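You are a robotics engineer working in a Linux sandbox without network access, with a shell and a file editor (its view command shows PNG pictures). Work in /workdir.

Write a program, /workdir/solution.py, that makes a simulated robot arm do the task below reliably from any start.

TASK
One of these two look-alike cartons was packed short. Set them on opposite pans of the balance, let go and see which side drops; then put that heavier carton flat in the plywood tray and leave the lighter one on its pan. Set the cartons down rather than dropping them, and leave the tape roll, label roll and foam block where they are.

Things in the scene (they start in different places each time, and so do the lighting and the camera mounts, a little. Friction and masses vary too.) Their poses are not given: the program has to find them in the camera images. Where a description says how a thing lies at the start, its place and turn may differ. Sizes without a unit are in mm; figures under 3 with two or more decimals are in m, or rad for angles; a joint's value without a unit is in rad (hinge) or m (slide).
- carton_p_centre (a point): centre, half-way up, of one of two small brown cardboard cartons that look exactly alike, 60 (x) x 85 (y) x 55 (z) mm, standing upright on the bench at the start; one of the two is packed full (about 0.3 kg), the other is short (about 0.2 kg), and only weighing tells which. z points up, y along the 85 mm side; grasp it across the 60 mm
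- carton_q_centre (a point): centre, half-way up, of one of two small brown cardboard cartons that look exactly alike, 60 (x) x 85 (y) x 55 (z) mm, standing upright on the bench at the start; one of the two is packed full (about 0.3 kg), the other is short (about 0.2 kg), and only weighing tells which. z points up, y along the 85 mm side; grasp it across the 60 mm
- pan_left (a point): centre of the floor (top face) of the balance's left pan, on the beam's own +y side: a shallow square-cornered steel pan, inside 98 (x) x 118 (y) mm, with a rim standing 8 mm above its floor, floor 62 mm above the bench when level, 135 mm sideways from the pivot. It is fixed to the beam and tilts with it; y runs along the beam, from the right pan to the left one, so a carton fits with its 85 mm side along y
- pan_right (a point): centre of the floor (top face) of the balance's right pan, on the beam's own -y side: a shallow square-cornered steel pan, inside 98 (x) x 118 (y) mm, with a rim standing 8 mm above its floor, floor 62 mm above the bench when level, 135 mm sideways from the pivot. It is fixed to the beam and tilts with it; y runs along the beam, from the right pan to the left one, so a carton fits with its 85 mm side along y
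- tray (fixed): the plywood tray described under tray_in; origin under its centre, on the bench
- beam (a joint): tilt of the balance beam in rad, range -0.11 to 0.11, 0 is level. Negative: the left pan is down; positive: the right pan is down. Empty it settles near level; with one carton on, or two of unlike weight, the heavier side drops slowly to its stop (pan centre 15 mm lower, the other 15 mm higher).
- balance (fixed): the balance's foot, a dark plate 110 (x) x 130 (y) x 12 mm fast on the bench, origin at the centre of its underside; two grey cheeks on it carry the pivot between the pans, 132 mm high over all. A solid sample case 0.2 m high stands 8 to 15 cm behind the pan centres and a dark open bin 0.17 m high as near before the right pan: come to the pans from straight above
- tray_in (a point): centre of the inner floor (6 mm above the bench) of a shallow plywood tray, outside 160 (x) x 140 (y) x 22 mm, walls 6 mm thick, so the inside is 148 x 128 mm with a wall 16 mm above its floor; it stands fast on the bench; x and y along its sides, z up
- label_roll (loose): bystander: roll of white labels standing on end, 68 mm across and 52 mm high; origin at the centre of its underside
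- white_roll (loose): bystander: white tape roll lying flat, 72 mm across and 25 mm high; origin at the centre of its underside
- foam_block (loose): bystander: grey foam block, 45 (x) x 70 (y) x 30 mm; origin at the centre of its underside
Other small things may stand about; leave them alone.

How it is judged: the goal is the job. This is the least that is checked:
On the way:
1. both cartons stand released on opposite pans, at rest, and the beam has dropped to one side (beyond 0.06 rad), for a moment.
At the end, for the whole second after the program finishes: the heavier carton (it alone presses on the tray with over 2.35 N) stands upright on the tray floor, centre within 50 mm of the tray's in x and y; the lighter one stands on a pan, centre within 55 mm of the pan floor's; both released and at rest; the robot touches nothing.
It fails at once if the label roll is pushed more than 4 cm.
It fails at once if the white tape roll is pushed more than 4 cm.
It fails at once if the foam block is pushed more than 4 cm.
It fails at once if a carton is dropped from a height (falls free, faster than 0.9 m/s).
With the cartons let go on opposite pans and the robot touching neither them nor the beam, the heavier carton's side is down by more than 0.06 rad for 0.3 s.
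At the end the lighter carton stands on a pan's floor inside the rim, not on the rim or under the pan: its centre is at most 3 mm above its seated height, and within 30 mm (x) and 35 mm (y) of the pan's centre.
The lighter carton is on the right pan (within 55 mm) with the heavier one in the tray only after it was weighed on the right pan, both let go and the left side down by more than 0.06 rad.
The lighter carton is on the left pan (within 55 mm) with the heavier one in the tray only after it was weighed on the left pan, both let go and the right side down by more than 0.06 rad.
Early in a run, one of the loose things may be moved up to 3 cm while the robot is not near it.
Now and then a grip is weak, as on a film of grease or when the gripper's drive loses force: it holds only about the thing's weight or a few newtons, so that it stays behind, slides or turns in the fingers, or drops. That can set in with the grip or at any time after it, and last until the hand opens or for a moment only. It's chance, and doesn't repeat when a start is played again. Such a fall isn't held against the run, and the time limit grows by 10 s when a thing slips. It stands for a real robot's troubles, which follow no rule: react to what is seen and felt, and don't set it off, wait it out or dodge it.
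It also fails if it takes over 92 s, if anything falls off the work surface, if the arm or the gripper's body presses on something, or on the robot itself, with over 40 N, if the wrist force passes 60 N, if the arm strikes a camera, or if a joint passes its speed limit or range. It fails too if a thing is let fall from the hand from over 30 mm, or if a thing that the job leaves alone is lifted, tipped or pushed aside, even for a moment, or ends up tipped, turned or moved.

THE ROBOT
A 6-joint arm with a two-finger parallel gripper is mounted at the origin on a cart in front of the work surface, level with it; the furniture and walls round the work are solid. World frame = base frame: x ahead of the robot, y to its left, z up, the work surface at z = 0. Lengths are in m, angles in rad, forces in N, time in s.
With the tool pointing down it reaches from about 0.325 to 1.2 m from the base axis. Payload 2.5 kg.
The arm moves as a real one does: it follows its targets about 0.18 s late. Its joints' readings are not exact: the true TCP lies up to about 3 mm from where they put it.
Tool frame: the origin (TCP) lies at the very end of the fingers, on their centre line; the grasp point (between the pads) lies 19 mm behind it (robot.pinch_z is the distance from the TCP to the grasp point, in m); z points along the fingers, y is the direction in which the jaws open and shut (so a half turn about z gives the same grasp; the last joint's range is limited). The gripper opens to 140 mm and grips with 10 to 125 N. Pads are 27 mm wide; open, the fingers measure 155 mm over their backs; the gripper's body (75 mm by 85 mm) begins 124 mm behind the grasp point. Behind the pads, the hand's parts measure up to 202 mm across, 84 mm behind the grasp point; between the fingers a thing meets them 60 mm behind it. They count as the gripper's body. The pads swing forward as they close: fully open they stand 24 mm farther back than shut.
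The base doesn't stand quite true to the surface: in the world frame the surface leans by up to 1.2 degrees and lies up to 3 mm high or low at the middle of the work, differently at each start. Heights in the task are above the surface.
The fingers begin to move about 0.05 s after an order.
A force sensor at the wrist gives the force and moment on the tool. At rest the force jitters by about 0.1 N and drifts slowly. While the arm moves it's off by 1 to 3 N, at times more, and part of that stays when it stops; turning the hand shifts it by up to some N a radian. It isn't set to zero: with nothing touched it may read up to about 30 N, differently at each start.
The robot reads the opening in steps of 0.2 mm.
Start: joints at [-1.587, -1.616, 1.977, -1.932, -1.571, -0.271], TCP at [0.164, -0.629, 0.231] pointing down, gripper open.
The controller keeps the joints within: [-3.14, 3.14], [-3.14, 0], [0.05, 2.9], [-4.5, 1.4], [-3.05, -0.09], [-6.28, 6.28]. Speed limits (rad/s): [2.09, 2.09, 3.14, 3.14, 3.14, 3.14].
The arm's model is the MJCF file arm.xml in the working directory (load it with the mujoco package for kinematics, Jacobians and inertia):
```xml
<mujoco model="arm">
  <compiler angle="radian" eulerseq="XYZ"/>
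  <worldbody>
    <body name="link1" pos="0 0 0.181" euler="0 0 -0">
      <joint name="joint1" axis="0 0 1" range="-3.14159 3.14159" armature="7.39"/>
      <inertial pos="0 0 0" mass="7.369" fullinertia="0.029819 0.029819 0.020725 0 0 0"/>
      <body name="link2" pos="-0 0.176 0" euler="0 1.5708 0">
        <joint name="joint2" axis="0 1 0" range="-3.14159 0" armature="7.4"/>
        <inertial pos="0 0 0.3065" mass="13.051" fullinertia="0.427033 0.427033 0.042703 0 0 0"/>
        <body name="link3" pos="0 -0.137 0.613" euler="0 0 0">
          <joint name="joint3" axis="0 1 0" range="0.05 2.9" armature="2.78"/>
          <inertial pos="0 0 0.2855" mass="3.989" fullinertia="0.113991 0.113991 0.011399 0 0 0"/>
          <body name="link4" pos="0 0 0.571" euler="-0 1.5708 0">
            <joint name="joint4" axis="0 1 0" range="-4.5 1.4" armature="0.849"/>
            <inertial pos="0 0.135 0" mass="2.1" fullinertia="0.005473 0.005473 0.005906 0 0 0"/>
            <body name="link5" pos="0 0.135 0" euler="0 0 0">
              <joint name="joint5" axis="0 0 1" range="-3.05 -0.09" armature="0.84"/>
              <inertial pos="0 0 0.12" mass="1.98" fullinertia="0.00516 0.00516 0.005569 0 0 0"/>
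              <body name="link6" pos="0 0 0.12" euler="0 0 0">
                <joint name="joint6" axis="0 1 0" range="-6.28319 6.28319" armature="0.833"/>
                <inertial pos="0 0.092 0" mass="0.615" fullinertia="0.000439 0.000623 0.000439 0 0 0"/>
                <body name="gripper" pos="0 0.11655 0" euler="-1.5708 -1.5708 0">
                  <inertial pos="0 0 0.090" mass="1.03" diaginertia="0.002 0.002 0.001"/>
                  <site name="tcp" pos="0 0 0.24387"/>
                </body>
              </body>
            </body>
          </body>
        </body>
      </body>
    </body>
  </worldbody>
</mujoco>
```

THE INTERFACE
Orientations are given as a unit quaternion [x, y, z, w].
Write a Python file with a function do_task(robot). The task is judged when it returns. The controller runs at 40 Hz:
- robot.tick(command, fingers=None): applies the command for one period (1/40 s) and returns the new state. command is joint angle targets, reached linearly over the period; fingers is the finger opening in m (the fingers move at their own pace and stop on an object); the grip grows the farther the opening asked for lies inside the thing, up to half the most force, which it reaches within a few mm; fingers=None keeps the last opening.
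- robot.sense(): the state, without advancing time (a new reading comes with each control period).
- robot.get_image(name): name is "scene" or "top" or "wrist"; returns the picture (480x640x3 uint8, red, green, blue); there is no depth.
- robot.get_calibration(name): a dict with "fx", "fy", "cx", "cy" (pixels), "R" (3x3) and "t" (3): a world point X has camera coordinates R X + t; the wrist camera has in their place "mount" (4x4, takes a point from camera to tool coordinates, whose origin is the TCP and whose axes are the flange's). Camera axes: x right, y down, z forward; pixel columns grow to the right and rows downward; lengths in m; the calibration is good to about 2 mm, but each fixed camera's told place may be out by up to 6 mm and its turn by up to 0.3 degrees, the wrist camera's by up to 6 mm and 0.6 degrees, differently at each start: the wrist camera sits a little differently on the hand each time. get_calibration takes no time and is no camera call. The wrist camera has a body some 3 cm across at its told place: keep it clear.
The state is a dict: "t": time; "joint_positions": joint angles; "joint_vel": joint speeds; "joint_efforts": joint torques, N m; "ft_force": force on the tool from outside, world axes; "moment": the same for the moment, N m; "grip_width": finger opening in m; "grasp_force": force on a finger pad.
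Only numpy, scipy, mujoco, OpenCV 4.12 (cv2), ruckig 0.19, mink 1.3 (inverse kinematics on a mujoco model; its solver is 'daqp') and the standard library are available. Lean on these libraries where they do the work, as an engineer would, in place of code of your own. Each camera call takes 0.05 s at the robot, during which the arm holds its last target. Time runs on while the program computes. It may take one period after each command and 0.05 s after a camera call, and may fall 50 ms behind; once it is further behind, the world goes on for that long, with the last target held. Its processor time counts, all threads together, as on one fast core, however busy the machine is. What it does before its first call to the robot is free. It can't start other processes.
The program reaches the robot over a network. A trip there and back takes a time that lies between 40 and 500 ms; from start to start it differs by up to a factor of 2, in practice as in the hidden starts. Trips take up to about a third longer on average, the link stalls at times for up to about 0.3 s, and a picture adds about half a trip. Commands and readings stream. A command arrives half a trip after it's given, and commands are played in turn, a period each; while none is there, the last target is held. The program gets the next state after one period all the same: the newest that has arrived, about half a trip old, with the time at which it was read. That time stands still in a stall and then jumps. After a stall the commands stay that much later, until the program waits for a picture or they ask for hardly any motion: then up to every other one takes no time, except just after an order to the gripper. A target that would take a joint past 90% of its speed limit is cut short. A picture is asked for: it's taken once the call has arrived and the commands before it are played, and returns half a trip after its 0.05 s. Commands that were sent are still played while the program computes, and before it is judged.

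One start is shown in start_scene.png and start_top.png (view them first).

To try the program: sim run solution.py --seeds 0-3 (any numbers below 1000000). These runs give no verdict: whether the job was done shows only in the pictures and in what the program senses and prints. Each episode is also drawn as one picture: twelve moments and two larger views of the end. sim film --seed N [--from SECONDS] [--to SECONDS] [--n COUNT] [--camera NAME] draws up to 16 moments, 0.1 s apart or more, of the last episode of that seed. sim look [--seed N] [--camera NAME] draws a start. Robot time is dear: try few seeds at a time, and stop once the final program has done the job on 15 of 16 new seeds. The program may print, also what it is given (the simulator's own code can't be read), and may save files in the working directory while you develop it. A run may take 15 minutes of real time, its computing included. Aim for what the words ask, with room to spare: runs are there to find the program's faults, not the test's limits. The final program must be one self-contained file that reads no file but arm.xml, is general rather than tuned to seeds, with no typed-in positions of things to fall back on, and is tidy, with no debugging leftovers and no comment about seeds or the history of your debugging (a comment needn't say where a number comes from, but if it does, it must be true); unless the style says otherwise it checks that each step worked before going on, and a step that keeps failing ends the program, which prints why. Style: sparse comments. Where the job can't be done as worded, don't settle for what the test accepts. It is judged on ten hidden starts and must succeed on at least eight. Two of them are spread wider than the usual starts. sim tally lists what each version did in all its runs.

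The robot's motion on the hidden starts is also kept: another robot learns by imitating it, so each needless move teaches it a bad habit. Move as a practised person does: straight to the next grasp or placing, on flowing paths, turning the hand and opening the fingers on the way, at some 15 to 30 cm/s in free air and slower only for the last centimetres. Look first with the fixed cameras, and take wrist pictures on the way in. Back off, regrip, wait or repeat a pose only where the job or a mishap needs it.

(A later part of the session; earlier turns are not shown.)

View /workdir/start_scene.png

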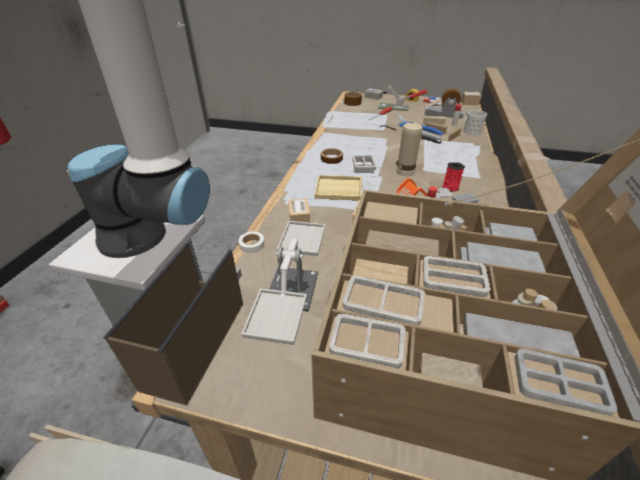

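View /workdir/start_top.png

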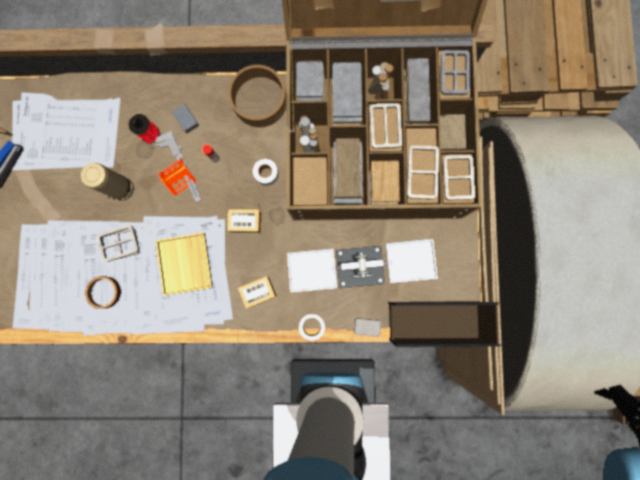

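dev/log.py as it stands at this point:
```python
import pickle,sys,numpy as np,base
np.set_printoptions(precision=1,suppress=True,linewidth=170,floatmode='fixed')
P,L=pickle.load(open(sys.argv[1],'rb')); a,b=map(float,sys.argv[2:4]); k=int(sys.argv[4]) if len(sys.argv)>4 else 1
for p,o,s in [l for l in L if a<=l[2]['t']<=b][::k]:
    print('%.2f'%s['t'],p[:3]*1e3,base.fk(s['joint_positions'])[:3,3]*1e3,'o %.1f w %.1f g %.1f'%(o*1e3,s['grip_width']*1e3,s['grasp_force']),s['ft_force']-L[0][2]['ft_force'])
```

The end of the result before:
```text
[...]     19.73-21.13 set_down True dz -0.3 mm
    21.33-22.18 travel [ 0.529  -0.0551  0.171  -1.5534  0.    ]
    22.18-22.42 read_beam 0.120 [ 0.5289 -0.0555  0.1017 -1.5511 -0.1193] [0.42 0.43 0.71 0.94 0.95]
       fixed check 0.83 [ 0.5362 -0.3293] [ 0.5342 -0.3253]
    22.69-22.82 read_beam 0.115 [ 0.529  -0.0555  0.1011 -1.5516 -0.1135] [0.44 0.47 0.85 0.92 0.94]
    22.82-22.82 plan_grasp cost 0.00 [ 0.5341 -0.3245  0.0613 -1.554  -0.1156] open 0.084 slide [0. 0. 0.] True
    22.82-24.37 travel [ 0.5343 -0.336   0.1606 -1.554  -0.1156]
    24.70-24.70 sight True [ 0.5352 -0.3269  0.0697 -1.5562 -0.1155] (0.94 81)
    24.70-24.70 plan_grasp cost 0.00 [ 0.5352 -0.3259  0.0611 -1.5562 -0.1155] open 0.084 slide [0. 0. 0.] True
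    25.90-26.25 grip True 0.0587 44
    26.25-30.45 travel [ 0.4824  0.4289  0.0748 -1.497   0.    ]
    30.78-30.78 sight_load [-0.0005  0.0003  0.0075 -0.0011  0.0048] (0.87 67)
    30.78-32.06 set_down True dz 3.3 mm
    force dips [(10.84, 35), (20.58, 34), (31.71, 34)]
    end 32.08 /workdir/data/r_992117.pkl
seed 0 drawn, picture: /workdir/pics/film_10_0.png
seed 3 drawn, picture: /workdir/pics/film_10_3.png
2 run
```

```bash
cd /workdir; python dev/log.py data/r_992117.pkl 31.4 32.25; echo; python dev/log.py data/r_992117.pkl 11.1 11.7;echo; python dev/log.py data/r_829530.pkl 10.5 11.2
```

```text
31.41 [485.3 437.5  38.7] [484.6 436.1  51.9] o 48.0 w 57.9 g 62.9 [ 0.2  0.4 -3.3]
31.43 [485.3 437.5  37.4] [484.7 436.3  50.3] o 48.0 w 57.9 g 62.9 [ 0.6  0.1 -3.3]
31.46 [485.3 437.5  36.2] [484.8 436.6  48.8] o 48.0 w 57.9 g 62.9 [ 0.3  0.0 -3.4]
31.48 [485.3 437.5  34.9] [484.8 436.7  47.3] o 48.0 w 57.9 g 62.9 [ 0.3  0.4 -3.6]
31.51 [485.3 437.5  33.7] [484.9 436.9  45.9] o 48.0 w 57.9 g 62.9 [ 0.3  0.5 -3.6]
31.53 [485.3 437.5  32.5] [484.9 437.0  44.5] o 48.0 w 57.9 g 62.9 [ 0.2  0.5 -3.4]
31.56 [485.3 437.5  31.3] [484.9 437.1  43.2] o 48.0 w 57.9 g 62.9 [ 0.2 -0.0 -3.4]
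31.58 [485.3 437.5  30.2] [485.0 437.2  41.8] o 58.7 w 57.9 g 62.9 [ 0.2 -0.5 -2.8]
31.61 [485.3 437.5  29.3] [485.0 437.2  40.5] o 58.7 w 57.9 g 62.9 [-0.1 -0.2 -3.1]
31.63 [485.3 437.5  28.6] [485.0 437.3  39.2] o 58.7 w 57.9 g 62.9 [ 0.3 -0.1 -3.2]
31.66 [485.3 437.5  27.9] [485.0 437.3  37.9] o 58.7 w 57.9 g 62.9 [ 0.1 -0.2 -3.0]
31.68 [485.3 437.5  27.4] [485.0 437.3  36.7] o 58.7 w 58.7 g 40.9 [ 0.2  0.1 -3.3]
31.71 [485.3 437.5  26.9] [485.0 437.3  35.4] o 58.7 w 58.9 g 34.1 [ 0.1 -0.3 -3.2]
31.73 [485.3 437.5  26.4] [485.0 437.4  34.3] o 58.7 w 58.9 g 33.1 [ 0.2 -0.4 -3.4]
31.76 [485.3 437.5  25.9] [485.0 437.4  33.2] o 58.7 w 58.9 g 33.0 [ 0.3 -0.9 -3.5]
31.78 [485.3 437.5  25.4] [485.0 437.4  32.2] o 58.7 w 58.9 g 32.9 [-0.0 -0.4 -3.5]
31.81 [485.3 437.5  24.9] [485.0 437.4  31.2] o 58.7 w 58.9 g 32.9 [ 0.0 -0.3 -3.4]
31.83 [485.3 437.5  24.4] [485.0 437.4  30.3] o 58.7 w 58.9 g 32.9 [ 0.1 -0.2 -3.9]
31.86 [485.3 437.5  23.9] [485.0 437.4  29.5] o 58.7 w 58.9 g 32.9 [ 0.2 -0.3 -3.7]
31.88 [485.3 437.5  23.4] [485.0 437.4  28.8] o 58.7 w 58.9 g 32.9 [ 0.1 -0.2 -3.6]
31.91 [485.3 437.5  22.9] [485.0 437.4  28.1] o 58.7 w 58.9 g 32.9 [ 0.3  0.0 -4.0]
31.93 [485.3 437.5  22.4] [485.0 437.4  27.4] o 58.7 w 58.9 g 32.9 [ 0.2 -0.2 -3.8]
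31.96 [485.3 437.5  21.9] [485.0 437.4  26.8] o 58.7 w 58.9 g 32.9 [ 0.4 -0.2 -3.6]
31.98 [485.3 437.5  21.4] [485.0 437.4  26.2] o 58.7 w 58.9 g 32.9 [ 0.4 -0.0 -3.2]
32.01 [485.3 437.5  20.9] [485.0 437.4  25.6] o 58.7 w 58.9 g 32.9 [ 0.3  0.2 -3.4]
32.03 [485.3 437.5  20.4] [485.0 437.4  25.1] o 58.7 w 58.9 g 33.5 [-0.5 -1.5  0.6]
32.06 [485.3 437.5  25.1] [485.1 437.4  24.6] o 58.7 w 59.1 g 37.0 [-12.1 -10.4  28.3]
32.08 [485.3 437.5  25.1] [485.2 437.4  24.5] o 80.0 w 59.1 g 39.1 [-22.8 -16.1  46.7]

11.12 [ 534.3 -324.6   64.7] [ 534.2 -324.4   69.6] o 58.7 w 58.9 g 33.9 [ 0.3 -0.1 -3.3]
11.14 [ 534.3 -324.6   64.2] [ 534.2 -324.4   69.0] o 58.7 w 58.9 g 33.9 [ 0.2 -0.3 -3.4]
11.17 [ 534.3 -324.6   63.7] [ 534.2 -324.4   68.5] o 58.7 w 58.9 g 33.9 [ 0.0 -0.2 -3.3]
11.19 [ 534.3 -324.6   63.2] [ 534.2 -324.4   67.9] o 58.7 w 58.9 g 33.9 [ 0.1  0.1 -3.1]
11.22 [ 534.3 -324.6   62.7] [ 534.2 -324.4   67.4] o 58.7 w 58.9 g 33.9 [ 0.0 -0.3 -2.9]
11.24 [ 534.3 -324.6   62.2] [ 534.2 -324.4   66.9] o 58.7 w 58.9 g 33.9 [-0.2 -0.1 -3.1]
11.27 [ 534.3 -324.6   61.7] [ 534.2 -324.4   66.3] o 58.7 w 58.9 g 33.9 [-0.2 -0.2 -3.4]
11.29 [ 534.3 -324.6   61.2] [ 534.2 -324.4   65.8] o 58.7 w 58.9 g 33.9 [-0.3 -0.2 -3.4]
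11.32 [ 534.3 -324.6   60.7] [ 534.2 -324.4   65.3] o 58.7 w 58.9 g 33.9 [-0.3 -0.3 -3.5]
11.34 [ 534.3 -324.6   60.2] [ 534.2 -324.4   64.8] o 58.7 w 58.9 g 33.9 [ 0.0 -0.2 -3.2]
11.37 [ 534.3 -324.6   59.7] [ 534.2 -324.4   64.3] o 58.7 w 58.9 g 33.9 [ 0.1 -0.0 -3.0]
11.39 [ 534.3 -324.6   59.2] [ 534.2 -324.4   63.8] o 58.7 w 58.9 g 33.9 [-0.1 -0.3 -3.2]
11.42 [ 534.3 -324.6   58.7] [ 534.2 -324.4   63.3] o 58.7 w 58.9 g 33.9 [ 0.0 -0.2 -3.2]
11.44 [ 534.3 -324.6   58.2] [ 534.2 -324.4   62.8] o 58.7 w 58.9 g 33.9 [-0.3  0.2 -2.8]
11.47 [ 534.3 -324.6   57.7] [ 534.2 -324.4   62.3] o 58.7 w 58.9 g 34.2 [-0.5 -0.1 -1.4]
11.49 [ 534.3 -324.6   62.3] [ 534.2 -324.5   61.9] o 58.7 w 58.9 g 36.3 [-7.0  3.7 17.3]
11.52 [ 534.3 -324.6   62.3] [ 534.4 -324.8   61.7] o 80.0 w 59.1 g 36.3 [-6.0  3.8 22.9]
11.54 [ 534.3 -324.6   62.3] [ 534.7 -325.0   61.6] o 80.0 w 59.1 g 36.7 [-7.5  5.0 29.8]
11.57 [ 534.3 -324.6   62.3] [ 534.9 -325.2   61.6] o 80.0 w 59.1 g 36.7 [-7.9  5.7 32.4]
11.59 [ 534.3 -324.6   62.3] [ 535.0 -325.3   61.7] o 80.0 w 59.1 g 35.9 [-6.2  4.1 25.2]
11.62 [ 534.3 -324.6   62.3] [ 535.0 -325.3   61.7] o 80.0 w 61.4 g 0.0 [ 0.4 -0.0 -0.0]
11.64 [ 534.3 -324.6   62.3] [ 534.7 -325.0   61.4] o 80.0 w 66.9 g 0.0 [-0.2 -0.1 -0.8]
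11.67 [ 534.3 -324.6   62.3] [ 534.5 -324.8   61.3] o 80.0 w 73.1 g 0.0 [-0.3 -0.1 -0.9]
11.69 [ 534.3 -324.6   62.3] [ 534.4 -324.7   61.3] o 80.0 w 78.5 g 0.0 [-0.3 -0.0 -0.7]

10.50 [ 564.6 -295.0   73.1] [ 564.5 -295.1   85.6] o 48.0 w 58.1 g 62.8 [ 0.4 -0.1 -1.5]
10.53 [ 564.6 -295.0   71.9] [ 564.5 -295.1   84.2] o 48.0 w 58.1 g 62.8 [ 0.2 -0.1 -1.6]
10.55 [ 564.6 -295.0   70.8] [ 564.5 -295.1   82.8] o 58.9 w 58.1 g 62.8 [ 0.4 -0.1 -1.5]
10.57 [ 564.6 -295.0   69.9] [ 564.5 -295.0   81.4] o 58.9 w 58.1 g 62.8 [ 0.3 -0.2 -1.4]
10.60 [ 564.6 -295.0   69.2] [ 564.5 -295.0   80.1] o 58.9 w 58.1 g 62.8 [ 0.7 -0.3 -1.4]
10.62 [ 564.6 -295.0   68.5] [ 564.5 -295.0   78.8] o 58.9 w 58.1 g 62.8 [ 0.7 -0.2 -1.3]
10.65 [ 564.6 -295.0   68.0] [ 564.5 -295.0   77.5] o 58.9 w 58.9 g 38.4 [ 0.7 -0.4 -1.3]
10.68 [ 564.6 -295.0   67.5] [ 564.5 -295.0   76.2] o 58.9 w 59.1 g 30.3 [ 0.7 -0.2 -1.1]
10.70 [ 564.6 -295.0   67.0] [ 564.5 -295.0   75.1] o 58.9 w 59.1 g 29.0 [ 0.9 -0.1 -1.1]
10.72 [ 564.6 -295.0   66.5] [ 564.5 -294.9   73.9] o 58.9 w 59.1 g 28.8 [ 0.6 -0.1 -1.3]
10.75 [ 564.6 -295.0   66.0] [ 564.5 -294.9   72.9] o 58.9 w 59.1 g 28.8 [ 0.2 -0.2 -1.3]
10.78 [ 564.6 -295.0   65.5] [ 564.5 -294.9   72.0] o 58.9 w 59.1 g 28.8 [-0.1 -0.2 -1.3]
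10.80 [ 564.6 -295.0   65.0] [ 564.5 -294.9   71.1] o 58.9 w 59.1 g 28.8 [ 0.0 -0.3 -1.5]
10.82 [ 564.6 -295.0   64.5] [ 564.5 -294.9   70.3] o 58.9 w 59.1 g 28.8 [ 0.2 -0.3 -1.5]
10.85 [ 564.6 -295.0   64.0] [ 564.5 -294.9   69.5] o 58.9 w 59.1 g 28.8 [ 0.1 -0.0 -1.5]
10.88 [ 564.6 -295.0   63.5] [ 564.5 -294.9   68.8] o 58.9 w 59.1 g 28.8 [ 0.1  0.0 -1.4]
10.90 [ 564.6 -295.0   63.0] [ 564.5 -294.9   68.2] o 58.9 w 59.1 g 28.8 [ 0.6  0.1 -1.5]
10.93 [ 564.6 -295.0   62.5] [ 564.5 -294.9   67.5] o 58.9 w 59.1 g 28.8 [ 0.4 -0.1 -1.7]
10.95 [ 564.6 -295.0   62.0] [ 564.5 -294.9   66.9] o 58.9 w 59.1 g 28.8 [ 0.6  0.0 -1.7]
10.97 [ 564.6 -295.0   61.5] [ 564.5 -294.9   66.4] o 58.9 w 59.1 g 28.9 [ 0.5  0.4 -0.7]
11.00 [ 564.6 -295.0   61.0] [ 564.5 -294.9   65.8] o 58.9 w 59.1 g 28.9 [ 0.6  0.1 -1.6]
11.03 [ 564.6 -295.0   60.5] [ 564.5 -295.0   65.3] o 58.9 w 59.1 g 29.6 [-2.3 -1.9  8.8]
11.05 [ 564.6 -295.0   65.3] [ 564.7 -295.2   65.0] o 58.9 w 59.1 g 30.5 [-4.6  1.8 20.4]
11.07 [ 564.6 -295.0   65.3] [ 564.9 -295.4   64.8] o 80.0 w 59.1 g 30.7 [-4.6  2.2 25.7]
11.10 [ 564.6 -295.0   65.3] [ 565.2 -295.7   64.7] o 80.0 w 59.1 g 30.9 [-4.6  1.9 29.0]
11.12 [ 564.6 -295.0   65.3] [ 565.4 -295.9   64.7] o 80.0 w 59.1 g 31.1 [-5.4  2.5 32.4]
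11.15 [ 564.6 -295.0   65.3] [ 565.6 -296.0   64.7] o 80.0 w 59.1 g 30.6 [-4.4  2.1 25.8]
11.18 [ 564.6 -295.0   65.3] [ 565.5 -295.9   64.8] o 80.0 w 61.4 g 0.0 [ 0.1 -0.1  0.4]
11.20 [ 564.6 -295.0   65.3] [ 565.1 -295.6   64.4] o 80.0 w 67.2 g 0.0 [-0.3  0.4 -0.8]
```

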